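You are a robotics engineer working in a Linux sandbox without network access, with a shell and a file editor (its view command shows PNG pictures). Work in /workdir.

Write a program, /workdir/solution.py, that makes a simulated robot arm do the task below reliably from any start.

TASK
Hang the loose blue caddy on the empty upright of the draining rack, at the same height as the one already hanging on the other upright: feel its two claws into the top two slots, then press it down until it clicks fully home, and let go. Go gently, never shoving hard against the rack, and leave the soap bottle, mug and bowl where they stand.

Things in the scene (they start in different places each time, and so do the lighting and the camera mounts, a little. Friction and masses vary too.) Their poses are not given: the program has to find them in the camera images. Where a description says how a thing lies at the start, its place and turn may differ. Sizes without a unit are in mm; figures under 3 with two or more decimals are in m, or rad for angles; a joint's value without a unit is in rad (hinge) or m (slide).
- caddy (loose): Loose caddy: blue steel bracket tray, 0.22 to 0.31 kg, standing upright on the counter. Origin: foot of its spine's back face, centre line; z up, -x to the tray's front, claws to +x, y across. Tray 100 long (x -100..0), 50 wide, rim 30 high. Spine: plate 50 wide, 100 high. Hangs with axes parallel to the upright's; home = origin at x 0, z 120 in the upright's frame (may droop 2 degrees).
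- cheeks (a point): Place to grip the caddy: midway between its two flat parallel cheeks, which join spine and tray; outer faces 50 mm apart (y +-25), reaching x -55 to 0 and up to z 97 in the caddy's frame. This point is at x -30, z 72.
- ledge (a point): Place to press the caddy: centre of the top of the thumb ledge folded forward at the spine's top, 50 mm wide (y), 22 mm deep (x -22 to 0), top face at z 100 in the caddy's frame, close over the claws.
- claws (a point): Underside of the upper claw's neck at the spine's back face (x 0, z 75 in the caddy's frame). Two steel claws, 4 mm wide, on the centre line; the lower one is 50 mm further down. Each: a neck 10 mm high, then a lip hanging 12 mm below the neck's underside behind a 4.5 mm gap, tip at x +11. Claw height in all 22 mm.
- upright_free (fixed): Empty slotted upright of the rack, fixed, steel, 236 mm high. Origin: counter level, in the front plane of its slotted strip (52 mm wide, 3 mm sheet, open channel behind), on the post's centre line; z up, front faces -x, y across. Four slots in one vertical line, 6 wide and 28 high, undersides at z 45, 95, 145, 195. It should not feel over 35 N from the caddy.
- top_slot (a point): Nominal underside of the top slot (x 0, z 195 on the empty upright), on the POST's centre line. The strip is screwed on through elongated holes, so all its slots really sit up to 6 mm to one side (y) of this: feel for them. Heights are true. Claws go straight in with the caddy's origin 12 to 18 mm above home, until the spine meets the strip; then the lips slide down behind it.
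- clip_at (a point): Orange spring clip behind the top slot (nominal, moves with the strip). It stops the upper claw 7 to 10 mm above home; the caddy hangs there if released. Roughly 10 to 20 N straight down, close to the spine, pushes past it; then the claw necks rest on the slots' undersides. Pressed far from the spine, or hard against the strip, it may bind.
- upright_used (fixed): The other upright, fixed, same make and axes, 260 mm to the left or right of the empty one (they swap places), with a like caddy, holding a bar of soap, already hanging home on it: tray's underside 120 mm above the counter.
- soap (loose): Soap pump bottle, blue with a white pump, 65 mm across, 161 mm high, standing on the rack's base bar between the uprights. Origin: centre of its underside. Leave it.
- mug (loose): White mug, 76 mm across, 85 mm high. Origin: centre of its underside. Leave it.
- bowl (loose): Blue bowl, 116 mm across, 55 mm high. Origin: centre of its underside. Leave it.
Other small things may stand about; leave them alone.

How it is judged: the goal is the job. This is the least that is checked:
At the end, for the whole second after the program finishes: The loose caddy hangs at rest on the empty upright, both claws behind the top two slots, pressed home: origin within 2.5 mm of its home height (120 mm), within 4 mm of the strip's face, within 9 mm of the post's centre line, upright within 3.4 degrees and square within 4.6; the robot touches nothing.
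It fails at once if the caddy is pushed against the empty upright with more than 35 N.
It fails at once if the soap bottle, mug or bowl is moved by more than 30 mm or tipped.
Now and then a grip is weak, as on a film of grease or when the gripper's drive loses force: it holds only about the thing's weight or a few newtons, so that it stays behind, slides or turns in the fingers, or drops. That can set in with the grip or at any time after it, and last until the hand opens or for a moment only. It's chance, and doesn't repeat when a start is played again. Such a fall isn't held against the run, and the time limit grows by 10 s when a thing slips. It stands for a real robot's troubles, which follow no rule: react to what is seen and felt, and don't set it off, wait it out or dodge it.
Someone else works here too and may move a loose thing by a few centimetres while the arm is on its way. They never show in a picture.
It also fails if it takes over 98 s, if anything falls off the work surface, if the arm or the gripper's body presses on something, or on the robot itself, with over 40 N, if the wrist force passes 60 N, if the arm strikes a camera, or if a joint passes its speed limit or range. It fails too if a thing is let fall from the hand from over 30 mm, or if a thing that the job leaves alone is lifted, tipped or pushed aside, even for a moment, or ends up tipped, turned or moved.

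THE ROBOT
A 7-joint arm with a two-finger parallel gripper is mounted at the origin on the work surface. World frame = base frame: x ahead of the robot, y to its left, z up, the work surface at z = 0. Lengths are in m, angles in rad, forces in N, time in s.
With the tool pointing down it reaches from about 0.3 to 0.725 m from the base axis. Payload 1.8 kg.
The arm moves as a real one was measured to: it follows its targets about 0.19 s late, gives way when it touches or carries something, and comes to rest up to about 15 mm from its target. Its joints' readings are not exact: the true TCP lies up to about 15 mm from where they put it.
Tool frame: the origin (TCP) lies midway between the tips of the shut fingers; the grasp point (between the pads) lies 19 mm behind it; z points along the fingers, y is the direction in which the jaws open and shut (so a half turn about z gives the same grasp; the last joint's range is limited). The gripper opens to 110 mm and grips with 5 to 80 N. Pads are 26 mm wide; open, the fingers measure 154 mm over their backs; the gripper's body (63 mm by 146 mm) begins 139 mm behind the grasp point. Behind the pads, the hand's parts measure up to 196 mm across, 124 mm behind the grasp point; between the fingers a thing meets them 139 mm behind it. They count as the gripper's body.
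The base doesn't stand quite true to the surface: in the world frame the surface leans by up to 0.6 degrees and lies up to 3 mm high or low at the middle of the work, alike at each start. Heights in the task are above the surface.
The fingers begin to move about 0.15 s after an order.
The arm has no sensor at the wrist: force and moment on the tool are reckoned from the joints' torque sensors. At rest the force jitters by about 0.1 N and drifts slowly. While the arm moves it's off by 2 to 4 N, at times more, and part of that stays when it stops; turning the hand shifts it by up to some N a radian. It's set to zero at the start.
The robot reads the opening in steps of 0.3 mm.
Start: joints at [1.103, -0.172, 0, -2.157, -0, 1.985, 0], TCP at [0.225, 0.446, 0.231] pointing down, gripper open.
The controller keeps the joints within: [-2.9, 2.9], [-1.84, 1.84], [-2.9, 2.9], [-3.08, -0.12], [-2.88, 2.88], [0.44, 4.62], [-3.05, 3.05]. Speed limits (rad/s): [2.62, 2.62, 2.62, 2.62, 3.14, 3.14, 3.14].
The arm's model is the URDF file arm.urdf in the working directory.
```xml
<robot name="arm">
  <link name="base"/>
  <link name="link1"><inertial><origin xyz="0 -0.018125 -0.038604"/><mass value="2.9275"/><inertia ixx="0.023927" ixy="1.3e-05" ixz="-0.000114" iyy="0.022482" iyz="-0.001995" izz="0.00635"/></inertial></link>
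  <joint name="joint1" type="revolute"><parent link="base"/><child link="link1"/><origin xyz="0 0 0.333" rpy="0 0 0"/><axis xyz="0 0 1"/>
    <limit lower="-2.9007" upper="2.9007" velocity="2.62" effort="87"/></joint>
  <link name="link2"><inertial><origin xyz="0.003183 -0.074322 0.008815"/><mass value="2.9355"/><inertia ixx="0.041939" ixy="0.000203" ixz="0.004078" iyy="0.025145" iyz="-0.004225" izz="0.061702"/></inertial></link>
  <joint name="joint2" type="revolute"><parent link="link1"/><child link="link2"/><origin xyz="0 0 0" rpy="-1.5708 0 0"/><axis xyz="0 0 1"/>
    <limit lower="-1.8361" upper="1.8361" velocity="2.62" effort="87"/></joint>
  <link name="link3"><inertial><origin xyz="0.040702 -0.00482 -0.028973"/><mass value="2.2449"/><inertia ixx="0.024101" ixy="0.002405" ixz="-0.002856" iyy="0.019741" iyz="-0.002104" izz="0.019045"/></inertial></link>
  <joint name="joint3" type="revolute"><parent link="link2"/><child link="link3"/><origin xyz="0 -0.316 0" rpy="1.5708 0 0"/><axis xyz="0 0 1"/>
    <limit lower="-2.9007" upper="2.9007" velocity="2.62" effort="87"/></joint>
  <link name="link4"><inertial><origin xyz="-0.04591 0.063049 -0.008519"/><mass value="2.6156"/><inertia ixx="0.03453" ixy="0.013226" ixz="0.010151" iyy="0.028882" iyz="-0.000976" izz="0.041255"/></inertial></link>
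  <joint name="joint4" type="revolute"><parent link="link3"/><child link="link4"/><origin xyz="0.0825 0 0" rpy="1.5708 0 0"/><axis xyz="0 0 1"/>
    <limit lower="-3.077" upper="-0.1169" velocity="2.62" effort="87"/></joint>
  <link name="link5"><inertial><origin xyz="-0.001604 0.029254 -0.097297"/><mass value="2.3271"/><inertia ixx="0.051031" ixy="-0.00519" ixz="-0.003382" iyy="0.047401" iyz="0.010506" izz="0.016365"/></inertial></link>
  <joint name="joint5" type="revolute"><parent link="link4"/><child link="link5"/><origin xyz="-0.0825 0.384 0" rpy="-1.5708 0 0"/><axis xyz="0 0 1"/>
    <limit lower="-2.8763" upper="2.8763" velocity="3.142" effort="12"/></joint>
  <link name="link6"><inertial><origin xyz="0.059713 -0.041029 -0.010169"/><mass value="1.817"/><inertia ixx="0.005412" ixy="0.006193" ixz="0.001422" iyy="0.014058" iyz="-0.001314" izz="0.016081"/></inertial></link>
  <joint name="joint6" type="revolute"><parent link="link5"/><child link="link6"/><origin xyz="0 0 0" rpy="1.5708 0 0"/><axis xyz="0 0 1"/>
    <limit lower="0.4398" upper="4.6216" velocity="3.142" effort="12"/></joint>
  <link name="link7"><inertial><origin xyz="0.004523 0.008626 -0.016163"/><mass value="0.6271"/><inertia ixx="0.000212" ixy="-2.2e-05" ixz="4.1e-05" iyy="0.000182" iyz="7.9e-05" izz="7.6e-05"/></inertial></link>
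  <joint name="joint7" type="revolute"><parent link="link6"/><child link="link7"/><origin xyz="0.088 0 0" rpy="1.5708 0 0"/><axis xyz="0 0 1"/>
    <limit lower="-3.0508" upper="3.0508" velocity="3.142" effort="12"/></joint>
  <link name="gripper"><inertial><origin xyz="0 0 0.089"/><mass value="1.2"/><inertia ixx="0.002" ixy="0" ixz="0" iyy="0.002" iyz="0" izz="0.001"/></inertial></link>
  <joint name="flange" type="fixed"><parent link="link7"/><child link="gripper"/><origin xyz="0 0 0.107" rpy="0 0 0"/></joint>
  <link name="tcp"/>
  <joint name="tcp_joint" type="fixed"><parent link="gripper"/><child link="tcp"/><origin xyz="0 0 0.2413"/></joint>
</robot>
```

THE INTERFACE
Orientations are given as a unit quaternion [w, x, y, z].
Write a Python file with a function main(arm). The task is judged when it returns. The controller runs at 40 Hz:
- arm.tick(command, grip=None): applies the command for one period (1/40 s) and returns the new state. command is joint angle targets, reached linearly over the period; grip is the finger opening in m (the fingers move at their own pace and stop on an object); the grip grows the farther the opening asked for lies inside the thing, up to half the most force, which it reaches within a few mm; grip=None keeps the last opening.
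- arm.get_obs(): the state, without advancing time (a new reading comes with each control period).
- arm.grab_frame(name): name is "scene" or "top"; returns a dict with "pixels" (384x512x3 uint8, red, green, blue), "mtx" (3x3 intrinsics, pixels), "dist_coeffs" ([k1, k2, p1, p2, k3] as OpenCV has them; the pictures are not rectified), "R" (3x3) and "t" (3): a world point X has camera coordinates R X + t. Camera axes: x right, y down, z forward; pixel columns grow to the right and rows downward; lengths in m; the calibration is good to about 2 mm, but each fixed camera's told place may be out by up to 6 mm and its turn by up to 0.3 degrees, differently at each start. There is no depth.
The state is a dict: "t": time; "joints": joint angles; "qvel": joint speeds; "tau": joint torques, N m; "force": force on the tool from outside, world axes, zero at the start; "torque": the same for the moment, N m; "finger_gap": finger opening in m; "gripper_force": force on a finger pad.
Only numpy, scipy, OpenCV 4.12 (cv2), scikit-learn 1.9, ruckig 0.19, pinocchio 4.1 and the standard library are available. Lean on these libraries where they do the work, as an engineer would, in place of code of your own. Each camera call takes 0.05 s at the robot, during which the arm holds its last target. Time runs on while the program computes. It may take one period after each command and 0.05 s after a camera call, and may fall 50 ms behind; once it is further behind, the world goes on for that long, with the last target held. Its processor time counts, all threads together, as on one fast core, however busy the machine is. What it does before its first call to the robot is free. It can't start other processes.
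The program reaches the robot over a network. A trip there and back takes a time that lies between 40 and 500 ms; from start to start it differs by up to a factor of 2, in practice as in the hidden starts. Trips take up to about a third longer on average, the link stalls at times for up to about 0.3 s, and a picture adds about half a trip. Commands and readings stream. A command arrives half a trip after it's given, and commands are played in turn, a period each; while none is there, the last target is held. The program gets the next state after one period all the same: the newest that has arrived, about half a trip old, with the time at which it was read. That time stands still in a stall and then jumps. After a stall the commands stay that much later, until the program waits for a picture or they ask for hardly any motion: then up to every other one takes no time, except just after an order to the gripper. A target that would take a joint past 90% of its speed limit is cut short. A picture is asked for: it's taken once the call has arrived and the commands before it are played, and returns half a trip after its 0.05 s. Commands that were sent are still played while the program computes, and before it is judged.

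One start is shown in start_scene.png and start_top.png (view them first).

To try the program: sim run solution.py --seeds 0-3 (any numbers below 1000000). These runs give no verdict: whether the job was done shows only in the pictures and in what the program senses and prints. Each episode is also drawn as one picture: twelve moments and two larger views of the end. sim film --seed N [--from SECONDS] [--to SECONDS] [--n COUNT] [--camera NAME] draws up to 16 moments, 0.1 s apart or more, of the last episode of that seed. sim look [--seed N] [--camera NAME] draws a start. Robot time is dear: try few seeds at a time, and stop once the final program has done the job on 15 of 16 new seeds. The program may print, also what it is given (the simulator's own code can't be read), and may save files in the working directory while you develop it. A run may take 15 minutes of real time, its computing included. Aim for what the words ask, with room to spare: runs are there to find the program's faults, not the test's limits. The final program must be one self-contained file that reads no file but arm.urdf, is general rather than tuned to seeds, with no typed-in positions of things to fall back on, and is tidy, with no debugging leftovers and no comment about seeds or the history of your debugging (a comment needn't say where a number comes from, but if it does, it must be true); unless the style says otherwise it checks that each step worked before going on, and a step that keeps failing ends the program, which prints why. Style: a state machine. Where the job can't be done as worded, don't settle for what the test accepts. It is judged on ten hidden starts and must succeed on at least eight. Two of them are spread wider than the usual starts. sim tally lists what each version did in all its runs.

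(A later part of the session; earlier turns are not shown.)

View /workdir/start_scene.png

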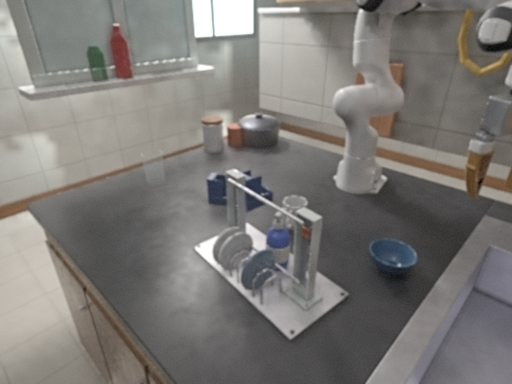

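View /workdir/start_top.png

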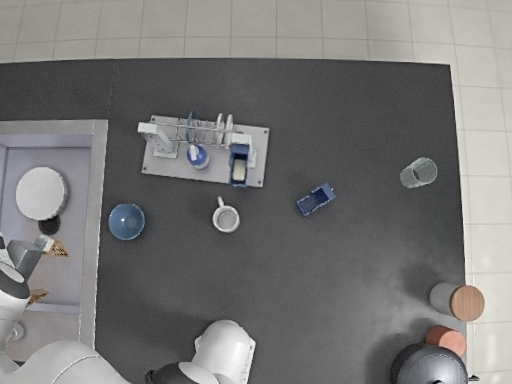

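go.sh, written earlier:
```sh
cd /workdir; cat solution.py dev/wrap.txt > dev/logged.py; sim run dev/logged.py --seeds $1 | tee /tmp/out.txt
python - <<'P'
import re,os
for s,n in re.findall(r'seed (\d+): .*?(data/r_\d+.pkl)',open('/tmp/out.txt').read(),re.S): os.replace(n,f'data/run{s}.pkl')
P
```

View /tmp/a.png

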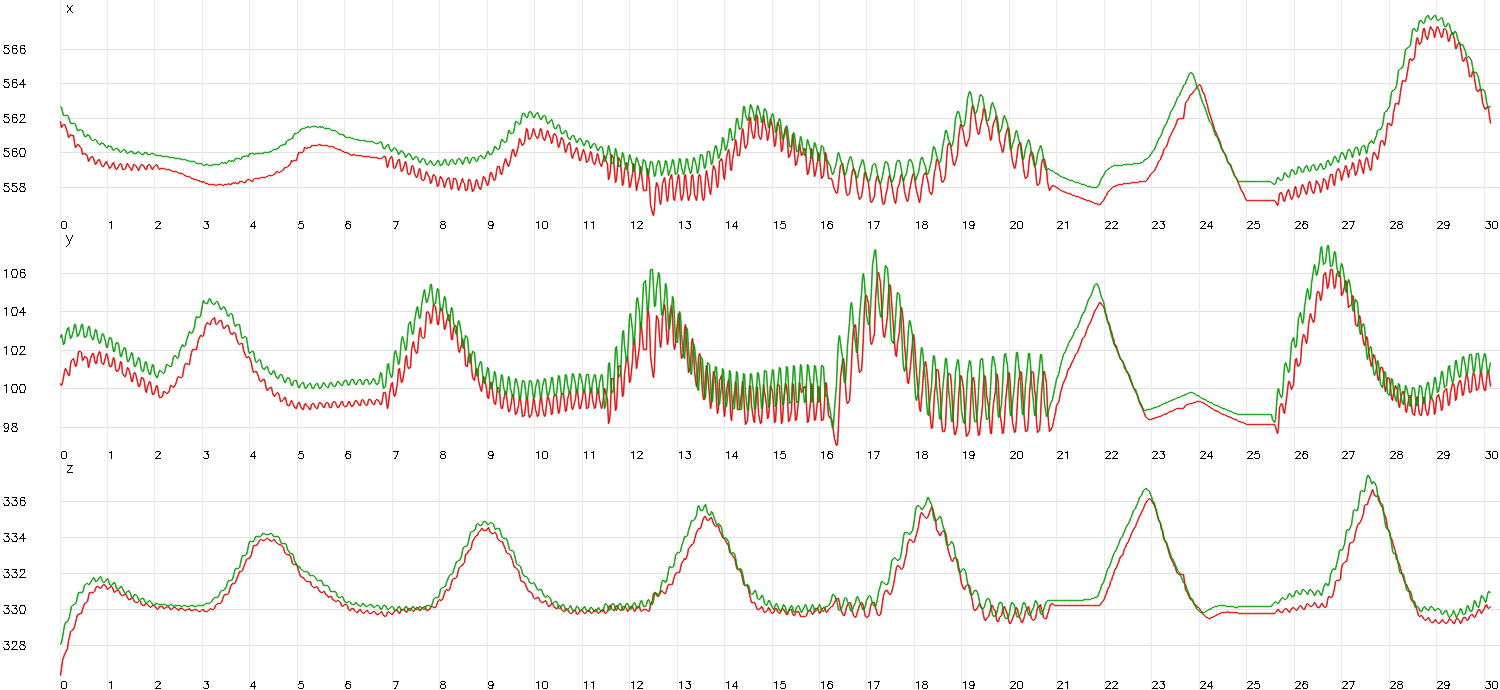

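```bash
cd /workdir; python - <<'E'
s=open('solution.py').read()
def rep(a,b):
    global s
    assert s.count(a)==1,a
    s=s.replace(a,b)
rep('FRICTION = np.array([0.9, 1.1, 0.8, 0.8, 0.9, 0.75, 0.32])','FRICTION = np.array([0.8, 1.2, 0.6, 0.72, 0.78, 0.76, 0.32])')
rep('1.35 * FRICTION * [1, 1, 1, -1, 1, 1, 1]','FRICTION * [1.6, 1.9, 1.6, -1.9, 1.35, 1.35, 1.35]')
rep('''    def step(self, torque=0.0''','''    def drag(self, speeds, creep):
        """Torques that make up for damping and friction; friction builds up over the creep speed."""
        return self.gains(self.JOINT_DAMPING, self.FLANGE_DAMPING) @ speeds + 0.9 * self.FRICTION * np.tanh(speeds / creep)

    def step(self, torque=0.0''')
rep('''            torque = (self.gains(self.JOINT_DAMPING, self.FLANGE_DAMPING) @ qd + 0.9 * self.FRICTION * np.tanh(qd / 0.004)
                      + pin.crba(self.model, self.data, self.target) @ qdd)
            self.step(torque)
''','''            self.step(self.drag(qd, 0.004) + pin.crba(self.model, self.data, self.target) @ qdd)
''')
a=s.index('class Feeler');b=s.index('def clock')
s=s[:a]+'''class Feeler:
    """Hybrid control of the held caddy in the upright's frame.

    Its coordinates are x, y, z of the upper claw's tip, then roll, pitch and yaw. An axis with a
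    goal is steered there at a bounded speed; an axis whose goal is FREE gives way.
    """

    FREE = np.nan
    TOP_SPEED = np.array([14 * MM, 8 * MM, 8 * MM, 4 * DEG, 4 * DEG, 4 * DEG])
    GAIN = np.array([0, 0.5, 1.2, 1.2, 1.2, 0.5])
    CREEP = 0.03

    def __init__(self, robot, upright, in_hand):
        self.robot, self.upright, self.claw = robot, upright, in_hand * pose(CLAW_TIP)
        self.anchor = self.coordinates(robot.fk(robot.target))
        self.anchors = deque([self.anchor], 8)
        self.rest_force = robot.force
        self.trail = [self.coordinates(robot.tool)]

    def coordinates(self, tool):
        claw = self.upright.actInv(tool * self.claw)
        return np.r_[claw.translation, pin.rpy.matrixToRpy(claw.rotation)]

    @property
    def now(self):
        return self.trail[-1]

    @property
    def load(self):
        """Force on the tool in the upright's axes, relative to the start of the contact work."""
        return (self.robot.force - self.rest_force) @ self.upright.rotation

    def moved(self, seconds):
        """Change of the coordinates over the last stretch of time."""
        return self.now - self.trail[max(-len(self.trail), -1 - round(seconds / DT))]

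    def step(self, goal, force=(0, 0, 0), through=CLAW_TIP):
        """One period towards the goal while pushing with a force through a point of the caddy."""
        robot, axes = self.robot, self.upright.rotation
        free = np.isnan(goal)
        speed = np.where(free, 0, np.clip((goal - self.anchor) / DT, -self.TOP_SPEED, self.TOP_SPEED))
        self.anchor = self.anchor + DT * np.where(free, 8 * (self.now - self.anchor), speed)
        self.anchors.append(self.anchor)
        speed += np.where(free, 0, np.clip(self.GAIN * (self.anchors[0] - self.now), -self.TOP_SPEED, self.TOP_SPEED))
        claw = self.upright * pose(self.anchor[:3], *self.anchor[3:])
        tool = claw * self.claw.inverse()
        lever = claw.translation - tool.translation
        spin, push = axes @ speed[3:], axes @ force
        robot.target = robot.ik(tool, robot.target)
        speeds = robot.joint_motion(robot.target, np.r_[axes @ speed[:3] - np.cross(spin, lever), spin])
        wrench = np.r_[push, np.cross(lever + axes @ (through - CLAW_TIP), push)]
        robot.step(robot.drag(speeds, self.CREEP), wrench, dither=True)
        self.trail.append(self.coordinates(robot.tool))


'''+s[b:]
rep('''    def ik(self, tool, joints):
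        """Joints that give a tool pose, with the elbow's swivel (joint 3) left as it is."""
''','''    def joint_motion(self, joints, twist):
        """Joint motion for a small motion of the TCP, with the elbow's swivel (joint 3) left as it is."""
        return np.linalg.lstsq(self.jacobian(joints, self.tcp_id) * [1, 1, 0, 1, 1, 1, 1], twist, rcond=None)[0]

    def ik(self, tool, joints):
''')
rep('''            jacobian = self.jacobian(joints, self.tcp_id) * [1, 1, 0, 1, 1, 1, 1]
            change = np.linalg.lstsq(jacobian, error, rcond=None)[0]
''','''            change = self.joint_motion(joints, error)
''')
open('solution.py','w').write(s)
E
cat > dev/tune.py <<'E'
import sys;sys.path.insert(0,'.')
from solution import *
from fake import Fake
from plot import plot
ih=pose(GRASP_POINT)*FLIP*pose(-CHEEKS)
def trial(U,delay,fs,mu):
    f=Fake([0,.2,0,-2,0,2.2,0],delay,fs,mu);r=Robot(f)
    q=r.solve(U*pose([-.014,-.012,.214],pitch=LEAN)*pose(-CLAW_TIP)*ih.inverse(),r.target)
    f=Fake(q,delay,fs,mu);r=Robot(f);r.bias=-f.bias*.8;r.settle(1*MM);f.plane=(U,ih.act(CLAW_TIP),0)
    fe=Feeler(r,U,ih);log=[]
    def st(*a): fe.step(*a);log.append(np.r_[fe.now,fe.anchor,fe.load])
    for t in clock(4):
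        st([.03,-.012,.214,0,LEAN,0])
        if fe.anchor[0]-fe.now[0]>6*MM and fe.moved(.2)[0]<.5*MM:break
    for t in clock(1.2): st([FREE,-.012,.216,0,LEAN,0],[4.5,0,0])
    y=-.012
    for way,z in((1,.216),(-1,.212)):
        for t in clock(5.5):
            y+=way*.005*DT;st([FREE,y,z,0,LEAN,0],[4.5,way*1.,0])
    return np.array(log)
if __name__=='__main__':
    exec(sys.argv[1] if len(sys.argv)>1 else '')
    Ls=[trial(pose([.62,.17,0],yaw=-.2),3,1,.3),trial(pose([.5,.26,0],yaw=.2),3,1,.5),trial(pose([.66,-.06,0],yaw=0),14,1,.3),trial(pose([.58,0,0],yaw=.15),7,1.15,.6),trial(pose([.58,0,0],yaw=.15),7,.85,.2)]
    n=min(map(len,Ls));A=np.array([l[:n] for l in Ls])
    plot(np.arange(n)*DT,[(nm,np.r_[A[:,:,k]].T*sc) for nm,k,sc in(('x',0,1e3),('y',1,1e3),('z',2,1e3),('roll',3,57.3),('pitch',4,57.3),('fx',12,1))],'/tmp/a.png',W=1400,H=170)
E
time python dev/tune.py
```

View /tmp/a.png

```text

real	0m6.154s
user	0m6.609s
sys	0m0.136s
```

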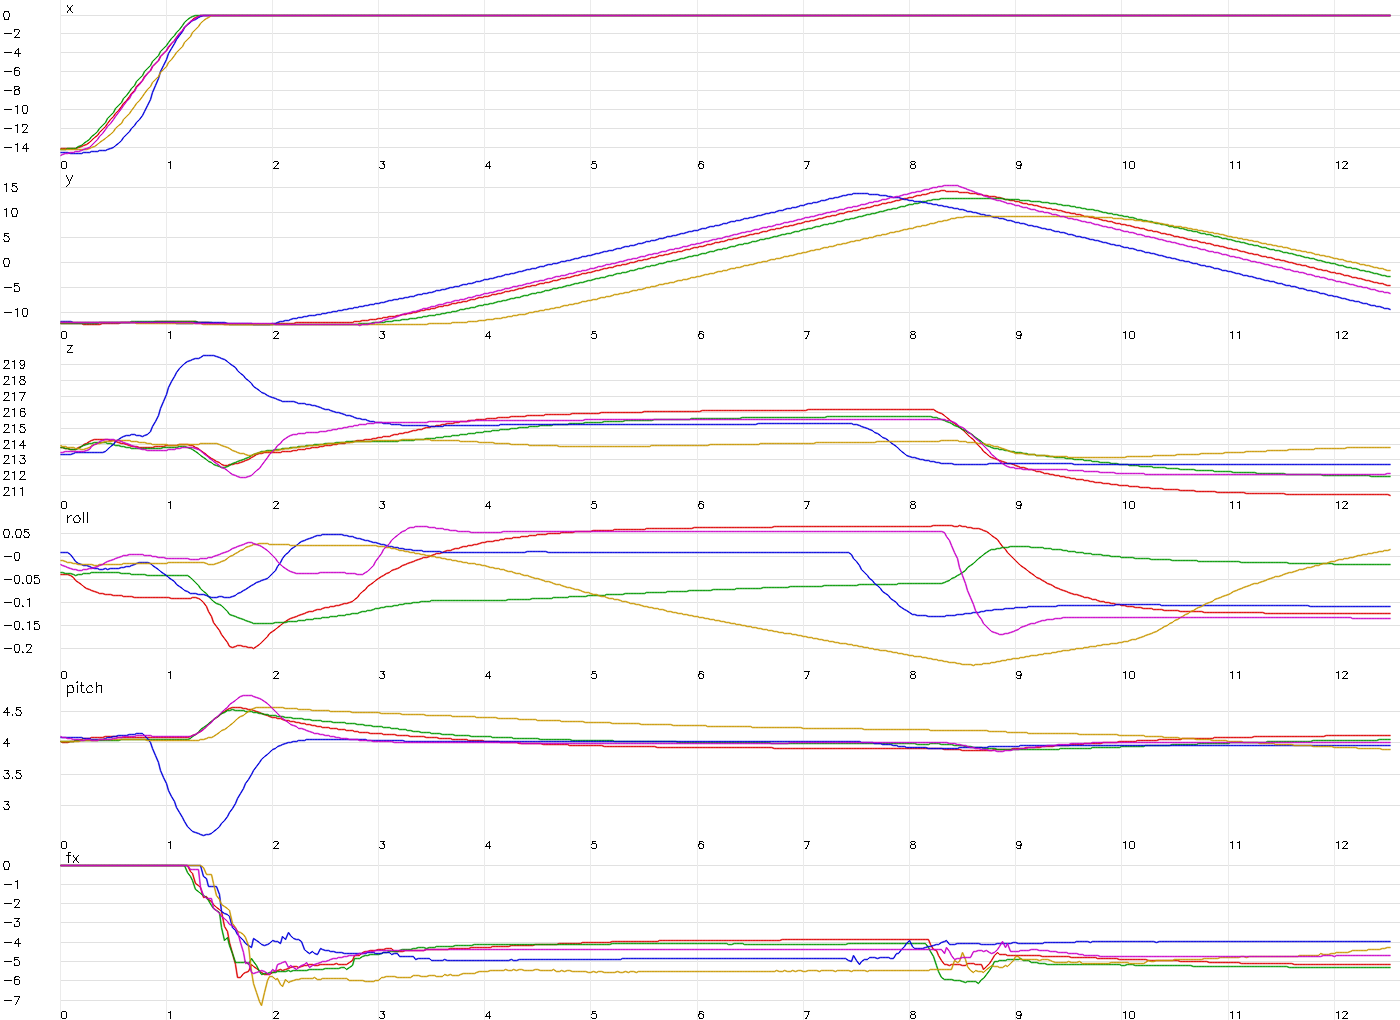

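```bash
cd /workdir; cat > dev/fg.py <<'E'
import sys,pickle;sys.path.insert(0,'.')
from solution import *
np.set_printoptions(precision=1,suppress=True,linewidth=150)
def shape(gap,s):
    c=[(x,gap/2/MM+y,z) for z,h,t,i in((s[0],s[1],s[2],s[9]),(s[3],s[4],s[5],s[9]),(s[6],s[7],s[8],s[9])) for x in(-h,h) for y in(i,t)]
    return np.array([c,np.multiply(c,[1,-1,1])])*MM
def orange(v):
    r,g,b=cv2.split(v.rgb);return soft_mask(cv2.morphologyEx((r-b)/(r+40),cv2.MORPH_CLOSE,np.ones((3,3))),.2,.35)
s0=np.array([0,8,3,-70,13,33,-92,13,28,0.]);Dt=[]
for sd in(1,5,8):
    d=pickle.load(open(f'data/run{sd}.pkl','rb'))
    class A:
        def get_obs(s):return d['log'][0]
    r=Robot(A());P=d['pics'];print([ (l['t'],(r.fk(np.array(l['joints'])).translation-P[4]['caddy'][:3,3])*1e3) for l in d['log'] if sd==8 and 5.9<l['t']<6.4][::4])
    for k in(2,3):
        p=P[k];v=View(p['frame'],d['corr'][p['name']]);bg=orange(View(P[k-2]['frame'],np.zeros(6)));T=r.fk(np.array(p['state']['joints']));g=p['state']['finger_gap']
        px=v.pixels_near(place(T,shape(g,s0)),8);px=px[at(cv2.dilate(bg,np.ones((3,3))),px)<.3];Dt.append((v,T,g,px,orange(v)))
def f(x):
    return np.concatenate([v.coverage(place(shifted(T,x[10+3*(i//2):13+3*(i//2)]*MM),shape(g,x[:10])),px)-at(o,px) for i,(v,T,g,px,o) in enumerate(Dt)]+[(x[:10]-s0)*[3,.2,.2,.2,.2,.2,.2,.2,.2,.5],x[10:]*.05])
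x=least_squares(f,np.r_[s0,np.zeros(9)]+.01,x_scale=1.).x;print(x[:10],x[10:].reshape(3,3))
out=[]
for i,(v,T,g,px,o) in enumerate(Dt):
    u=v.project(T.act(np.array([0,0,-.05]))).astype(int)-40;im=np.vstack([cv2.resize(a[u[1]:u[1]+80,u[0]:u[0]+80].astype(np.uint8),(320,320),interpolation=0) for a in(v.rgb[...,::-1],np.dstack([o*255]*3))])
    for q in v.project(place(shifted(T,x[10+3*(i//2):13+3*(i//2)]*MM),shape(g,x[:10]))):
        for dy in(0,320): cv2.polylines(im,[cv2.convexHull(((q-u+.5)*4+[0,dy]).astype(np.int32))],True,(0,255,0))
    out.append(im)
cv2.imwrite('/tmp/a.png',np.hstack(out))
E
python dev/fg.py
```

View /tmp/a.png

```text
[]
[]
[(5.925, array([-54. ,  -5.4, 223.2])), (6.025, array([-54.3,  -5.2, 207.3])), (6.125, array([-54.5,  -5.1, 193.9])), (6.225, array([-54.6,  -4.9, 183. ])), (6.3333, array([-54.6,  -4.7, 174.2]))]
[   0.2    9.9    9.2  -86.3    9.2   44.  -113.5    6.8   14.8   -3. ] [[5.4 7.2 1.5]
 [5.5 2.5 3.1]
 [8.1 4.7 8. ]]
```

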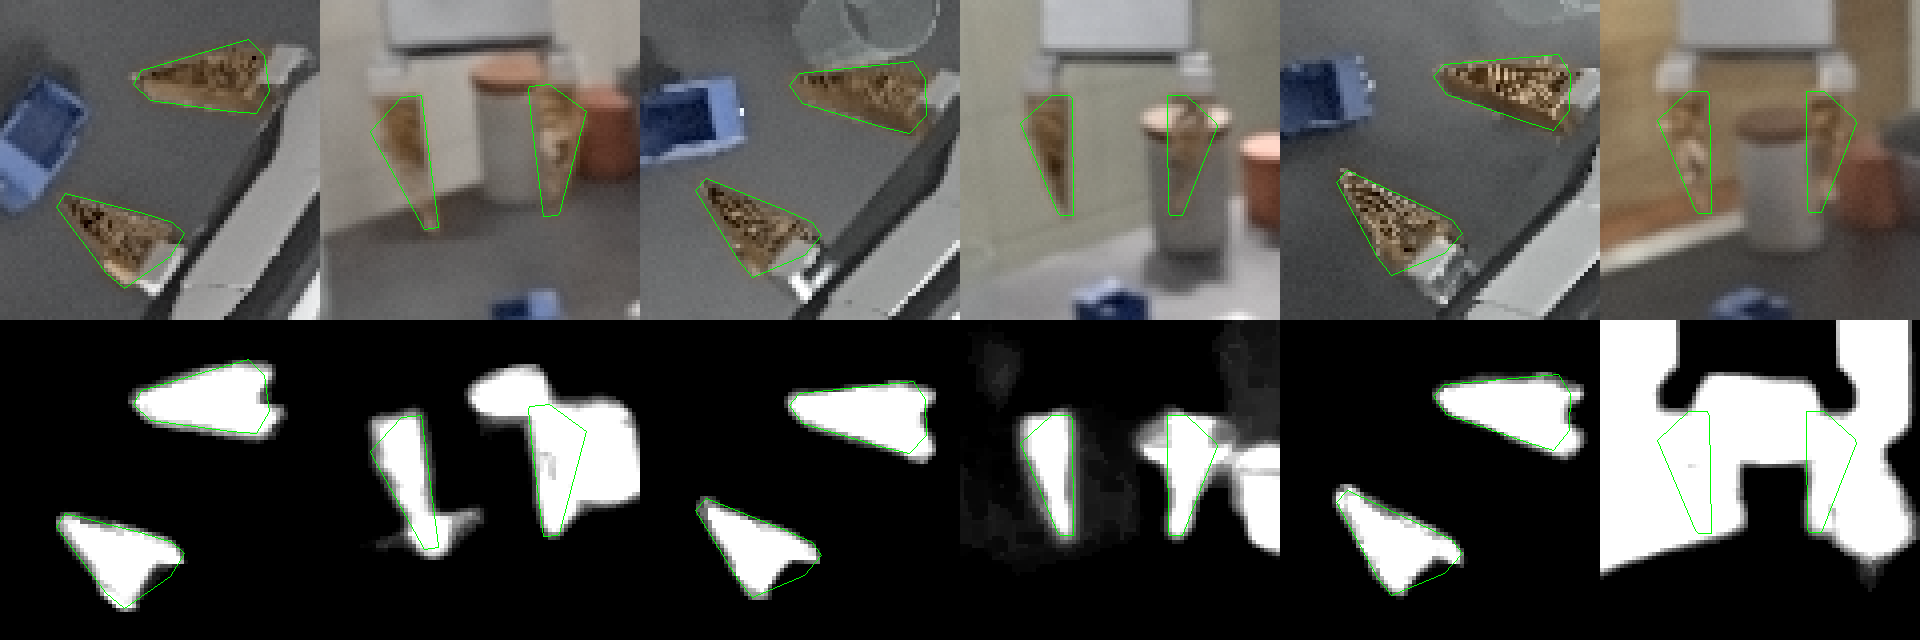

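```bash
cd /workdir; python - <<'E'
s=open('solution.py').read()
def rep(a,b):
    global s
    assert s.count(a)==1,a
    s=s.replace(a,b)
rep('''    corners = [(x, gap / 2 / MM + y, z) for z, half, thick in ((0, 9, 5), (-100, 13, 22))
               for x in (-half, half) for y in (0, thick)]
''','''    corners = [(x, gap / 2 / MM + y, z) for z, thickness in ((0, 7), (-86, 42), (-108, 20))
               for x in (-10, 10) for y in (-1, thickness)]
''')
rep('''            DBG.append((round(float(score),3),round(float(mismatch),3),round(float(x[2]%6.28),2)))
''','')
rep('\nDBG=[]\n','\n')
rep('''        self.teal = (''','''        self.orange = soft_mask(cv2.morphologyEx((red - blue) / (red + 40), cv2.MORPH_CLOSE, np.ones((3, 3))), 0.2, 0.35)
        self.teal = (''')
rep('''FLIP = pose(roll=np.pi)
''','''FLIP = pose(roll=np.pi)
HAND = np.vstack([box(np.linspace(-32, 32, 5), np.linspace(-98, 98, 11), (-143, -200)),
                  box((-13, 13), (-52, -27, 27, 52), (0, -25)), box((-13, 13), (-85, -55, 55, 85), (-60, -100))])
''')
rep('''class Failure(''','''def clearance(points, boxes):
    """Least distance of points from axis-aligned boxes."""
    low, high = boxes.min(1)[:, None], boxes.max(1)[:, None]
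    return np.linalg.norm(np.maximum(np.maximum(low - points, points - high), 0), axis=2).min()


class Failure(''')
rep('''    pixels = pixels[usable(pixels)]
    seen, sigma''','''    pixels = pixels[usable(pixels)]
    if len(pixels) < 30:
        return np.array(start, float), np.diag(np.square(sigma)), 1.0
    seen, sigma''')
rep('''        pixels = np.mgrid[low[0]:max(high[0], low[0]), low[1]:max(high[1], low[1])].reshape(2, -1).T
''','''        pixels = np.mgrid[low[0]:max(high[0], low[0]), low[1]:max(high[1], low[1])].reshape(2, -1).T
''')
rep('''        self.opening = opening
        self.wait(0.5)
''','''        self.opening = opening
        self.wait(0.6)
''')
rep('''    def settle(self''','''    def relax(self):
        """Stay where the arm is, without pushing."""
        self.target = np.array(self.state["joints"])

    def settle(self''')
rep('''                self.target = np.array(self.state["joints"])
                self.wait(0.3)
''','''                self.relax()
                self.wait(0.3)
''')
rep('GAIN = np.array([0, 0.5, 1.2, 1.2, 1.2, 0.5])','GAIN = np.array([0, 0.5, 2.0, 1.2, 1.2, 0.5])')
rep('''        self.trail.append(self.coordinates(robot.tool))

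''','''        self.trail.append(self.coordinates(robot.tool))
        if np.linalg.norm(self.load) > self.MOST_LOAD:
            raise Interrupt("back_out", "too much force on the rack")

''')
rep('''    CREEP = 0.03
''','''    CREEP = 0.03
    MOST_LOAD = 27.0
''')
s=s[:s.index('# ---------------------------------------------------------------- the job')]+'''# ---------------------------------------------------------------- the job

FREE = Feeler.FREE
ALL_FREE = [FREE] * 6
OPEN, AJAR, SHUT = 92 * MM, 74 * MM, 38 * MM
CADDY_WIDTH = 50 * MM
CARRY_HEIGHT = 150 * MM
LANE = -155 * MM        # the carried caddy keeps this far before the uprights, clear of the hanging one
LEAN = 4 * DEG          # tips the upper claw forward, so that it finds its slot alone
SWEEP = 10 * MM
FEEL_FORCE = 4.5
PRESS_FORCES = (14.0, 23.0)
MOST_VISITS = 4
TIME_LIMIT, SLIP_ALLOWANCE = 98.0, 10.0


class Job:
    """The state machine: each state is a method that returns the name of the next.

    survey > look > grasp > carry > sight > touch > search > insert > seat > press > release > verify
    A miss at the slots leads through back_out to sight, a bad grip through put_down to look, a lost
    caddy through recover to look, and a caddy left on the clip through regrip to press.
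    """

    def __init__(self, arm):
        self.robot = Robot(arm)
        self.park = self.robot.tool
        self.corrections = {"top": np.zeros(6), "scene": np.zeros(6)}
        self.drift = np.zeros(3)        # where the cameras see the hand, less where the joints put it
        self.deadline = TIME_LIMIT
        self.bad_grip = False
        self.state = "survey"

    def run(self):
        visits = Counter()
        while self.state != "done":
            visits[self.state] += 1
            if visits[self.state] > MOST_VISITS:
                raise Failure(f"step '{self.state}' keeps failing")
            if self.robot.time > self.deadline:
                raise Failure("out of time")
            print(f"{self.robot.time:5.1f} s  {self.state}")
            try:
                self.state = getattr(self, self.state)()
            except Interrupt as interrupt:
                self.state = self.divert(interrupt.state, str(interrupt))
        print(f"{self.robot.time:5.1f} s  the caddy hangs home")

    # ---- helpers

    @staticmethod
    def divert(state, reason):
        print(f"         {reason}")
        return state

    def slipped(self):
        self.bad_grip = True
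        self.deadline = TIME_LIMIT + SLIP_ALLOWANCE

    def watch_grip(self):
        """Runs every period while the caddy is held."""
        robot = self.robot
        if robot.state["finger_gap"] < CADDY_WIDTH - 6 * MM:
            self.slipped()
            robot.watch = None
            raise Interrupt("recover", "the caddy has left the fingers")
        if not self.bad_grip and max(state["gripper_force"] for state in robot.recent) < 15:
            self.slipped()
            way_out = {"carry": "put_down", "sight": "put_down", "touch": "back_out", "search": "back_out", "insert": "back_out"}
            if self.state in way_out:
                raise Interrupt(way_out[self.state], "the grip has gone weak")

    def take_hold(self):
        """Shut the fingers; True if the caddy's cheeks are between them."""
        robot = self.robot
        robot.set_fingers(SHUT)
        if abs(robot.state["finger_gap"] - CADDY_WIDTH) > 4 * MM:
            return False
        robot.payload, robot.watch, self.bad_grip = CADDY_WEIGHT, self.watch_grip, False
        return True

    def let_go(self, opening, rise):
        """Open the fingers and draw the hand back along them."""
        robot = self.robot
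        robot.payload, robot.watch = 0.0, None
        robot.relax()
        robot.set_fingers(opening)
        robot.move(robot.tool * pose([0, 0, -rise]), speed=0.2)

    def view(self, name):
        self.robot.wait(0.1)
        return View(self.robot.arm.grab_frame(name), self.corrections[name])

    def holding(self, caddy):
        """The tool pose that puts the held caddy at a pose."""
        return caddy * self.in_hand.inverse()

    def in_lane(self, y):
        return self.holding(self.upright * pose([LANE, y, CARRY_HEIGHT]))

    def lane_entry(self, point):
        """Where a way from a point on the counter joins the lane along the rack."""
        return self.in_lane(0.75 * self.upright.actInv(point)[1])

    def judgeable(self, scene, fingers):
        """Picks the scene camera's pixels that nothing hides, outshines or colours blue."""
        cover = np.vstack([place(self.rack, RACK), self.hung]), fingers
        spoilt = self.scene_blue | scene.teal | (cv2.dilate(scene.grey, np.ones((2, 2))) > 225)
        return lambda p: (scene.distance(cover[0], p) > 1.5) & (scene.distance(cover[1], p) > 2) & ~at(spoilt, p)

    def fingers(self):
        return place(shifted(self.robot.tool, self.drift), finger_shapes(self.robot.state["finger_gap"]))

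    def find_caddy(self, top):
        """The loose caddy, standing on the counter or on the rack's base plate, or None."""
        fingers = self.fingers()
        caddy = find_standing_caddy(top, self.rack, lambda p: (top.distance(self.hung, p) > 3) & (top.distance(fingers, p) > 2))
        if caddy is not None:
            x, y, _ = self.rack.actInv(caddy.act(CHEEKS))
            if PLATE_RIM[:, 0].min() < x and abs(y) < PLATE_RIM[:, 1].max():
                caddy = shifted(caddy, [0, 0, PLATE_TOP * MM])
        return caddy

    def grasp_pose(self):
        """The tool pose on the cheeks: upright if there is room, else leaning away from the rack."""
        solids = np.vstack([RACK, place(self.rack.inverse(), self.hung)])
        for pitch in np.array([0, -15, 15, -30, 30]) * DEG:
            tool = self.caddy * pose(CHEEKS, pitch=pitch) * FLIP * pose(-GRASP_POINT)
            swept = np.vstack([place(self.rack.actInv(tool), HAND - [0, 0, back]) for back in (0, 0.03, 0.06, 0.09)])
            if clearance(swept, solids) > 8 * MM:
                return shifted(tool, -self.drift)
        raise Failure("the caddy stands where the hand cannot get at it")

    def hanging_height(self, scene):
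        """How far above home the scene camera sees the caddy on the upright, and how surely; None if not there."""
        def shapes_at(x):
            return place(self.upright * pose([x[0], x[1], HOME_HEIGHT + x[2]]), CADDY)

        x, covariance, mismatch = fit_outline(scene, scene.blue, shapes_at, [0, self.slot_y, 0], [0.7 * MM, 5 * MM, 10 * MM],
                                              self.judgeable(scene, self.fingers()))
        print("HANG", x / MM, np.sqrt(np.diag(covariance)) / MM, mismatch)
        return (x[2], np.sqrt(covariance[2, 2])) if mismatch < 0.35 and abs(x[2]) < 20 * MM else None

    # ---- states

    def survey(self):
        """Find the rack, its empty upright and the caddy."""
        top, scene = self.view("top"), self.view("scene")
        found = find_rack(top, scene)
        if found is None:
            return self.divert("survey", "the rack is not to be seen")
        self.rack, self.corrections = found
        hung = {side: place(self.rack * pose([0, side * UPRIGHT_Y, HOME_HEIGHT]), CADDY) for side in (-1, 1)}
        blueness = {side: at(top.blue, top.pixels_near(shapes, 0.1)).mean() for side, shapes in hung.items()}
        side = min(blueness, key=blueness.get)
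        if blueness[-side] < blueness[side] + 0.2:
            return self.divert("survey", "cannot tell which upright is empty")
        self.hung, self.upright, self.slot_y = hung[-side], self.rack * pose([0, side * UPRIGHT_Y, 0]), 0.0
        self.eyes = {"top": top.mount.translation}
        self.caddy = self.first_spot = self.find_caddy(top)
        if self.caddy is None:
            return self.divert("survey", "the caddy is not to be seen")
        pixels = scene.pixels_near(place(self.caddy, CADDY), 5)
        blue = cv2.dilate(scene.blue, np.ones((3, 3))) > 0.3
        blue[pixels[:, 1], pixels[:, 0]] = False
        self.scene_blue, self.first_scene = blue, scene
        return "look"

    def look(self):
        """Hover by the caddy, leaning out of the top camera's way, and see both it and the fingers."""
        robot = self.robot
        middle = self.caddy.act(np.array([-45 * MM, 0, 0]))
        bearing = np.arctan2(middle[1], middle[0])
        aside = np.array([np.sin(bearing), -np.cos(bearing), 0])
        if aside @ (self.eyes["top"] - middle) > 0.03:
            aside = -aside
        spot = middle + 0.05 * aside + [0, 0, 0.16]
        if clearance(self.rack.actInv(spot)[None], RACK) < 0.2 and abs(self.rack.actInv(spot)[1]) < 0.25:
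            spot[2] = 0.28
        lean = pin.exp3(29 * DEG * np.cross([0, 0, 1], aside))
        choices = [pin.SE3(lean @ (pose(yaw=bearing + turn) * FLIP).rotation, spot) for turn in (-90 * DEG, 90 * DEG)]
        wrist = robot.solve(self.grasp_pose(), robot.target)[6]
        tool = min(choices, key=lambda choice: abs(robot.solve(choice, robot.target)[6] - wrist))
        here = robot.fk(robot.target)
        far = np.linalg.norm(spot - here.translation) > 0.2
        way = [shifted(place_, [0, 0, 0.29 - place_.translation[2]]) for place_ in (here, tool) if far]
        robot.opening = OPEN
        robot.move(*way, tool, speed=0.6)
        robot.settle(5 * MM, least=0.2)
        top = self.view("top")
        fingers = place(robot.tool, finger_shapes(robot.state["finger_gap"]))
        drift, _, mismatch = fit_outline(top, top.orange, lambda x: fingers + x, np.zeros(3), [10 * MM, 10 * MM, 2 * MM],
                                         lambda p: np.ones(len(p), bool))
        print("DRIFT", drift / MM, mismatch)
        if mismatch < 0.35:
            self.drift = drift
        caddy = self.find_caddy(top)
        if caddy is None:
            return self.divert("recover", "the caddy is not where it was")
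        self.caddy = caddy
        return "grasp"

    def caddy_stayed(self):
        """False if the scene camera sees that the caddy is no longer where it was found."""
        scene, shapes = self.view("scene"), place(self.caddy, CADDY)
        across = scene.mount.rotation[:, :2]
        x, covariance, mismatch = fit_outline(scene, scene.blue, lambda x: shapes + across @ x, np.zeros(2), [15 * MM] * 2,
                                              self.judgeable(scene, self.fingers()), 12)
        print("STAY", x / MM, np.sqrt(np.diag(covariance)) / MM, mismatch)
        return mismatch > 0.3 or np.all(np.abs(x) < 7 * MM + 3 * np.sqrt(np.diag(covariance)))

    def grasp(self):
        """Lower the open fingers over the cheeks and shut them."""
        robot = self.robot
        tool = self.grasp_pose()
        above = tool * pose([0, 0, -0.075])
        here = robot.fk(robot.target)
        way = [shifted(above, [0, 0, here.translation[2] - above.translation[2]])] if here.translation[2] > 0.2 else []
        robot.move(*way, above)
        if not self.caddy_stayed():
            return self.divert("look", "the caddy has been moved")
        if not robot.move(tool, speed=0.1, stop_force=9):
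            robot.move(above)
            return self.divert("look", "the fingers met something")
        robot.settle(2 * MM, least=0.15)
        if not self.take_hold():
            self.let_go(OPEN, 0.075)
            return self.divert("look", "the fingers missed the cheeks")
        cheeks = shifted(robot.tool, self.drift).actInv(self.caddy * pose(CHEEKS)) * FLIP
        pitch = np.arctan2(cheeks.rotation[0, 2], cheeks.rotation[2, 2])
        self.in_hand = pose(cheeks.translation * [1, 0, 1], pitch=pitch) * FLIP * pose(-CHEEKS)
        return "carry"

    def carry(self):
        """Lift the caddy and take it along the rack to the empty upright."""
        lifted = self.robot.fk(self.robot.target) * pose([0, 0, -CARRY_HEIGHT])
        self.robot.move(lifted, self.lane_entry(self.caddy.translation), self.in_lane(0), self.sighting_pose())
        return "sight"

    def sighting_pose(self):
        """A tool pose before the upright in which the scene camera has a clear view of the held caddy."""
        scene = self.first_scene
        judgeable = self.judgeable(scene, place(self.park, finger_shapes(OPEN)))

        def cost(spot):
            hidden = 1 - judgeable(scene.pixels_near(place(self.upright * pose(spot), CADDY), 4)).mean()
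            return hidden + 0.8 * np.linalg.norm(spot - [0, 0, ENTRY_HEIGHT])

        return self.holding(self.upright * pose(min(box((-60, -95, -130), (0,), (140, 175, 210)), key=cost)))

    def sight(self):
        """See the held caddy against the rack: it checks the grip and cancels the arm's and the camera's errors."""
        robot = self.robot
        robot.settle(3 * MM, least=0.2)
        scene = self.view("scene")
        tool, axes = shifted(robot.tool, self.drift), self.upright.rotation

        def turned(pitch):
            return self.in_hand * pose(CHEEKS, pitch=pitch) * pose(-CHEEKS)

        def fit(start, shift, pitch, margin):
            judgeable = self.judgeable(scene, self.fingers() + axes @ start[:3] * [1, 1, 0])
            return fit_outline(scene, scene.blue, lambda x: place(tool * turned(x[3]), CADDY) + axes @ x[:3],
                               start, [shift] * 3 + [pitch], judgeable, margin)

        x, _, mismatch = fit(np.zeros(4), 8 * MM, 12 * DEG, 16)
        print("SIGHT", x[:3] / MM, x[3] / DEG, mismatch)
        if mismatch > 0.2 or abs(x[3]) > 5 * DEG or np.linalg.norm(x[:3]) > 18 * MM or self.bad_grip:
            self.slipped()
            self.in_hand = turned(x[3] if mismatch < 0.2 else 0)
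            return self.divert("put_down", "the caddy is not held as it should be")
        x, covariance, mismatch = fit(x, 5 * MM, 1.2 * DEG, 5)
        print("SIGHT", x[:3] / MM, x[3] / DEG, np.sqrt(np.diag(covariance)) / MM, mismatch)
        self.in_hand = turned(x[3])
        self.aim = shifted(self.upright, -self.drift - axes @ x[:3])
        self.aim_covariance = covariance[:3, :3] + np.eye(3) * (0.7 * MM) ** 2
        return "touch"

    def touch(self):
        """Touch the strip beside the slots with the upper claw, which settles how far off the camera saw it."""
        robot = self.robot
        y, z = -SWEEP - 3 * MM, ENTRY_HEIGHT + CLAW_TIP[2] + 1 * MM
        self.feel = None
        robot.move(self.holding(self.aim * pose([-15 * MM, y, z], pitch=LEAN) * pose(-CLAW_TIP)), speed=0.2, stop_force=10)
        robot.settle(1.5 * MM, least=0.4)
        feel = self.feel = Feeler(robot, self.aim, self.in_hand)
        for t in clock(3.2):
            feel.step([30 * MM, y, z, 0, LEAN, 0])
            if t > 0.9 and feel.anchor[0] - feel.now[0] > 8 * MM and feel.moved(0.2)[0] < 0.5 * MM:
                break
        else:
            return self.divert("back_out", "the strip was not felt")
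        self.middle = self.aim_covariance[0] / self.aim_covariance[0, 0] * feel.now[0]
        self.entry_z = z + self.middle[2]
        for t in clock(2):
            feel.step([FREE, y, self.entry_z, 0, LEAN, 0], [3, 0, 0])
            if t > 0.5 and abs(feel.now[2] - self.entry_z) < 1 * MM:
                break
        self.strip_x = feel.now[0]
        print("TOUCH", feel.now / MM, self.middle / MM)
        return "search"

    def search(self):
        """Slide the claw across the strip until it dips into the slot."""
        feel, start = self.feel, len(self.feel.trail)
        for way, rise in ((-1, 0), (1, 0), (-1, 5 * MM), (1, -5 * MM)):
            y = feel.anchor[1]
            while way * (feel.now[1] - self.middle[1]) < SWEEP - 1 * MM:
                y += way * 5 * MM * DT
                feel.step([FREE, y, self.entry_z + rise, 0, LEAN, 0], [FEEL_FORCE, way, 0])
                before = np.median([past[0] for past in feel.trail[max(start - 1, len(feel.trail) - 50):]])
                if feel.now[0] - before > 0.8 * MM:
                    self.strip_x = before
                    return "insert"
                if abs(y - feel.now[1]) > 12 * MM:
                    return self.divert("insert", "the claw is caught")
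        return self.divert("back_out", "no slot was felt")

    def insert(self):
        """Keep pushing, and work the caddy up, down and round until both claws are in."""
        feel = self.feel
        z, scan = feel.now[2], 0.0
        print("SLOT", feel.now / MM)
        for t in clock(9):
            depth = feel.now[0] - self.strip_x
            if depth > 5.5 * MM:
                return "seat"
            if depth < 2.3 * MM or t > 4:
                scan += DT
            height = z + np.interp(scan, [0, 0.3, 2.6, 6.5, 9], [0, 0, -9 * MM, 6 * MM, 0])
            roll = 2.2 * DEG * np.sin(2 * np.pi * max(t - 0.4, 0) / 3.4)
            feel.step([FREE, FREE, height, roll, LEAN, 0], [5.5, 0, 0])
        return self.divert("back_out", "the claws would not go in")

    def seat(self):
        """Bring the spine flat against the strip."""
        feel = self.feel
        z = feel.now[2]
        for t in clock(4):
            pitch = 0.5 * DEG if t < 1.2 else FREE
            feel.step([FREE, FREE, z, FREE, pitch, 0], [7, 0, 0], SPINE_MIDDLE)
            moved = feel.moved(0.4)
            if t > 1.7 and moved[0] < 0.2 * MM and abs(moved[4]) < 0.15 * DEG:
                break
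        depth = feel.now[0] - self.strip_x
        print("SEATED", feel.now / MM, depth / MM)
        if abs(depth - CLAW_TIP[0]) > 3.5 * MM:
            return self.divert("back_out", "the spine did not meet the strip")
        self.slot_y = feel.now[1] - self.middle[1]
        self.home_z = HOME_HEIGHT + CLAW_TIP[2] + self.middle[2]
        return "press"

    def press(self):
        """Slide the lips down behind the strip, press past the clip, and tug to feel that they hold."""
        feel = self.feel
        for t in clock(5):
            force = min(3 + 6 * t, PRESS_FORCES[1])
            above = feel.now[2] - self.home_z
            rock = 30 * MM * np.sin(2 * np.pi * t / 1.5) if t > 1.5 and above > 9 * MM else 0
            feel.step(ALL_FREE, [np.interp(above, [6 * MM, 10 * MM], [1, 4]), 0, -force], SPINE_MIDDLE + [0, 0, rock])
            if above < -7 * MM or (above < 4 * MM and force > PRESS_FORCES[0] and feel.moved(0.3)[2] > -0.4 * MM):
                break
        print("PRESSED", feel.now / MM, above / MM, force, feel.load)
        x = feel.now[0]
        for t in clock(0.9):
            feel.step(ALL_FREE, [-3 if t < 0.6 else 0, 0, -2], SPINE_MIDDLE)
        pulled = x - feel.now[0]
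        print("TUGGED", feel.now / MM, pulled / MM)
        if -7 * MM < above < 8 * MM and pulled < 3.5 * MM and not self.bad_grip:
            return "release"
        self.robot.relax()
        seen = self.hanging_height(self.view("scene"))
        if seen and seen[0] < 11 * MM and seen[0] > -5 * MM:
            return self.divert("release", "it did not feel home, but it hangs on the upright")
        return self.divert("back_out", "the claws are not hooked")

    def release(self):
        self.let_go(AJAR, 0.1)
        return "verify"

    def verify(self):
        """See that the caddy hangs at its home height."""
        seen = self.hanging_height(self.view("scene"))
        if seen is None:
            return self.divert("recover", "the caddy is not to be seen on the upright")
        height, doubt = seen
        if height > 3.5 * MM + doubt:
            return self.divert("regrip", f"the caddy hangs {height / MM:.0f} mm high")
        return "done"

    def regrip(self):
        """Take the hanging caddy by its cheeks again, to press it once more."""
        robot = self.robot
        self.in_hand = pose(GRASP_POINT) * FLIP * pose(-CHEEKS)
        hanging = pose([0, self.slot_y, HOME_HEIGHT + 8 * MM])
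        tool = self.holding(shifted(self.upright * hanging, -self.drift))
        robot.opening = OPEN - 10 * MM
        robot.move(shifted(tool, [0, 0, 0.12]), shifted(tool, [0, 0, 0.075]))
        if not robot.move(tool, speed=0.1, stop_force=9):
            return self.divert("release", "the fingers met something")
        robot.settle(2 * MM)
        if not self.take_hold():
            return self.divert("release", "the fingers missed the cheeks")
        robot.relax()
        self.feel = Feeler(robot, self.upright, self.in_hand)
        self.entry_z, self.home_z = self.feel.now[2] + 7 * MM, self.feel.now[2] - 8.5 * MM
        self.strip_x = self.feel.now[0] - CLAW_TIP[0]
        return "press"

    def back_out(self):
        """Draw the claws out of the rack, lifting them over the slots' undersides if they are hooked."""
        robot, feel = self.robot, self.feel
        if feel is not None:
            feel.rest_force, x = robot.force - self.upright.rotation @ np.clip(feel.load, -5, 5), feel.now[0]
            for t in clock(5):
                hooked = t > 1 and feel.now[0] > x - 3 * MM
                feel.step(ALL_FREE, [-5, 0, 6 if hooked else 0])
                if feel.now[0] < x - 14 * MM:
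                    break
            else:
                return self.divert("release", "the claws are hooked after all")
        robot.relax()
        robot.move(shifted(robot.tool, self.upright.rotation @ [-0.03, 0, 0]), self.sighting_pose(), speed=0.2)
        return "sight"

    def put_down(self):
        """Stand a badly held caddy where it came from, to grip it anew."""
        robot = self.robot
        self.caddy = self.first_spot
        tool = shifted(self.holding(self.caddy), -self.drift)
        here = robot.fk(robot.target)
        if np.linalg.norm((tool.translation - here.translation)[:2]) > 0.1:
            way = [self.in_lane(self.upright.actInv(here.translation)[1]), self.lane_entry(self.caddy.translation)]
            robot.move(*way, shifted(tool, [0, 0, CARRY_HEIGHT]), shifted(tool, [0, 0, 0.07]))
        robot.wait(0.2)
        robot.move(shifted(tool, [0, 0, -12 * MM]), speed=0.06, stop_force=7)
        robot.wait(0.3)
        self.let_go(OPEN, 0.085)
        return "look"

    def recover(self):
        """Clear the cameras' view and find out where the caddy is."""
        robot = self.robot
        self.let_go(AJAR, max(0.29 - robot.tool.translation[2], 0.01))
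        robot.move(shifted(self.park, [0, 0, 0.29 - self.park.translation[2]]), speed=0.6)
        robot.wait(0.2)
        top = self.view("top")
        on_upright = top.pixels_near(place(self.upright * pose([0, 0, HOME_HEIGHT]), CADDY), 0.1)
        if at(top.blue, on_upright).mean() > 0.6:
            seen = self.hanging_height(self.view("scene"))
            return "done" if seen and seen[0] + seen[1] < 4 * MM else "regrip"
        caddy = self.find_caddy(top)
        if caddy is None:
            raise Failure("the caddy is not to be seen standing upright")
        self.caddy = caddy
        return "look"


def main(arm):
    try:
        Job(arm).run()
    except Failure as failure:
        print(f"Stopped: {failure}")
'''
rep('from collections import deque','from collections import Counter, deque')
open('solution.py','w').write(s)
w=open('dev/wrap.txt').read().replace('f.now,f.anchor,f.effort,','f.now,f.anchor,f.now*0,').replace("'felt'","'aim'")
open('dev/wrap.txt','w').write(w)
E
sed -i "s/,('effort'.*\])\],'/],'/" dev/pl.py; bash dev/go.sh 1,8,2,9
```

```text
seed 1: ran (104.62 s, 1.62 s of it while the program computed)
  peaks (forces smoothed over 0.04 s; joint_speed as a share of its limit): {'wrist_N': 8.58, 'joint_speed': 0.52}
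  printed:
      0.0 s  survey
      0.3 s  look
    DRIFT [ 6.1  6.8 -2.4] 0.18452068359909626
      6.7 s  grasp
    STAY [ 1.7 -0.5] [0.3 0.3] 0.16235966590121023
     12.1 s  carry
     17.5 s  sight
    SIGHT [-6.6  7.2  3.8] 3.028233482092176 0.10306094178974243
    SIGHT [-5.   7.8  4.6] -0.04928362452988724 [ 3.9  0.8  2.  12.3] 0.08782438226234217
     18.0 s  touch
    TOUCH [ 15.4 -14.4 222.   -2.2  72.5  -0.3] [14.3  2.7  7. ]
     23.9 s  search
     25.0 s  insert
    SLOT [ 16.9 -11.8 222.9  -1.5  68.1  -3.1]
             the claws would not go in
     34.0 s  back_out
     36.5 s  sight
    SIGHT [-10.7   7.   -1.3] 6.5039554712643035 0.10688314115003941
             the caddy is not held as it should be
     37.0 s  put_down
     46.6 s  look
    DRIFT [ 5.5  5.9 -1.6] 0.18214651601469792
     48.5 s  grasp
    STAY [ 3.4 -0.3] [0.3 0.3] 0.17071113763352025
     53.0 s  carry
     58.4 s  sight
    SIGHT [-8.1  5.6  0.2] 11.519942684112843 0.11079274343692239
             the caddy is not held as it should be
     58.9 s  put_down
     69.1 s  look
    DRIFT [ 5.8  6.4 -1.8] 0.1839609574178682
     71.1 s  grasp
    STAY [ 2.4 -1.2] [0.3 0.4] 0.1751800991871443
     75.5 s  carry
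     80.9 s  sight
    SIGHT [-10.3   5.    1. ] 7.143529771293298 0.09481827999497096
             the caddy is not held as it should be
     81.4 s  put_down
     91.4 s  look
    DRIFT [ 5.9  6.2 -2. ] 0.18303127164483368
     93.3 s  grasp
    STAY [ 4.6 -2. ] [0.3 0.3] 0.16050164132724337
     97.8 s  carry
    Stopped: step 'sight' keeps failing
    data/r_11406817.pkl
seed 8: ran (37.54 s, 1.05 s of it while the program computed)
  peaks (forces smoothed over 0.04 s; joint_speed as a share of its limit): {'wrist_N': 12.28, 'joint_speed': 0.5}; upsets: ['caddy was moved 16 mm at 6.5 s']
  printed:
      0.0 s  survey
      0.4 s  look
    DRIFT [10.2  1.5 -0.8] 0.2058571467484802
      7.6 s  grasp
    STAY [ 0.6 -1. ] [0.3 0.4] 0.10936029471381017
     12.1 s  carry
     16.4 s  sight
    SIGHT [-6.6  6.5 -3.9] 0.5463156138702377 0.08516858571585406
    SIGHT [-3.7  9.5  0.2] 0.10460061680667257 [3.2 2.3 2.  6.5] 0.07910098784778129
     16.9 s  touch
    TOUCH [  1.4 -13.7 215.8  -0.4  71.8  -0. ] [1.3 0.8 0.7]
     23.2 s  search
     26.4 s  insert
    SLOT [  2.5  -2.3 216.1  -3.2  69.5  -2.8]
     29.4 s  seat
    SEATED [ 12.5  -0.4 219.  -42.9   4.9   1.6] 10.768165525528016
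     31.1 s  press
    PRESSED [ 10.5   0.3 199.6 -40.1  24.7   0.3] -1.1398925813379812 14.7 [-1.8 -0.9 10.3]
    TUGGED [ 10.8   0.3 200.3 -39.9  23.9   0.1] -0.33817682628618434
     34.0 s  release
     35.8 s  verify
    HANG [ 0.  -2.   2.1] [0.7 0.7 0.8] 0.13684109317231027
     35.9 s  the caddy hangs home
    data/r_10339777.pkl
seed 2: ran (38.01 s, 0.97 s of it while the program computed)
  peaks (forces smoothed over 0.04 s; joint_speed as a share of its limit): {'wrist_N': 18.63, 'joint_speed': 0.36}; upsets: ['caddy was moved 19 mm at 5.9 s']
  printed:
      0.0 s  survey
      0.4 s  look
    DRIFT [ 8.2  8.2 -2.1] 0.17794420445085926
      7.1 s  grasp
    STAY [2.  0.3] [0.3 0.4] 0.1519486289877233
     11.6 s  carry
     16.5 s  sight
    SIGHT [-6.2 -3.1 -1.2] 4.238509016644455 0.0698783954478004
    SIGHT [-2.4  0.8  3.4] 3.1187950805723332 [2.5 2.3 2.3 5.3] 0.07268028641086266
     17.1 s  touch
    TOUCH [  4.5 -13.  217.9  -0.2  73.6  -0.6] [4.4 3.7 3.7]
     22.9 s  search
     26.6 s  insert
    SLOT [  5.6   0.1 219.6  -0.5  69.   -3. ]
     29.2 s  seat
    SEATED [ 14.1   1.8 218.  -19.4  10.5  -5.6] 9.431709783371687
     30.9 s  press
    PRESSED [ 13.1   1.8 199.2 -18.9  30.7 -13.1] -4.507225480038956 19.65 [-0.6 -1.3 14.6]
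    TUGGED [ 13.4   2.  200.  -16.8  31.1 -15.9] -0.26868405793605
     34.6 s  release
     36.4 s  verify
    HANG [-0.2  2.5  2. ] [0.7 0.8 0.9] 0.06907923225802534
     36.5 s  the caddy hangs home
    data/r_06702489.pkl
seed 9: ran (39.03 s, 1.02 s of it while the program computed)
  peaks (forces smoothed over 0.04 s; joint_speed as a share of its limit): {'wrist_N': 12.53, 'joint_speed': 0.56}; upsets: ['caddy was moved 22 mm at 6.0 s']
  printed:
      0.0 s  survey
      0.3 s  look
    DRIFT [6.3 7.5 0.8] 0.23461291429491707
      7.4 s  grasp
    STAY [-0.1 -0. ] [0.3 0.4] 0.10800325461194149
     11.7 s  carry
     16.8 s  sight
    SIGHT [-8.5  8.5  2.5] -0.45431098933675734 0.0649817427930857
    SIGHT [-8.7  7.6  0.3] 1.3900440393288687 [3.1 2.1 1.8 6.5] 0.09734946214422485
     17.3 s  touch
    TOUCH [  3.2 -13.4 216.6  -0.6  73.    0.4] [2.8 1.7 1.5]
     23.0 s  search
     28.0 s  insert
    SLOT [  4.4   6.5 217.3  -3.5  68.7  -3.2]
     31.0 s  seat
    SEATED [ 14.    8.2 213.5 -44.1   7.9   5.2] 10.470937071442942
     32.8 s  press
    PRESSED [ 12.6   9.  198.1 -40.8  23.    5.3] -3.4271448157802142 14.100000000000001 [-0.6 -0.5 10.2]
    TUGGED [ 12.9   9.  198.8 -40.7  22.3   5.5] -0.28822612283569204
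     35.5 s  release
     37.3 s  verify
    HANG [-0.1  4.8 -0.8] [0.7 0.8 0.8] 0.09753226166939397
     37.4 s  the caddy hangs home
    data/r_08864995.pkl
seed 1 drawn, picture: /workdir/pics/film_22_1.png
seed 2 drawn, picture: /workdir/pics/film_22_2.png
seed 8 drawn, picture: /workdir/pics/film_22_8.png
seed 9 drawn, picture: /workdir/pics/film_22_9.png
4 run
```

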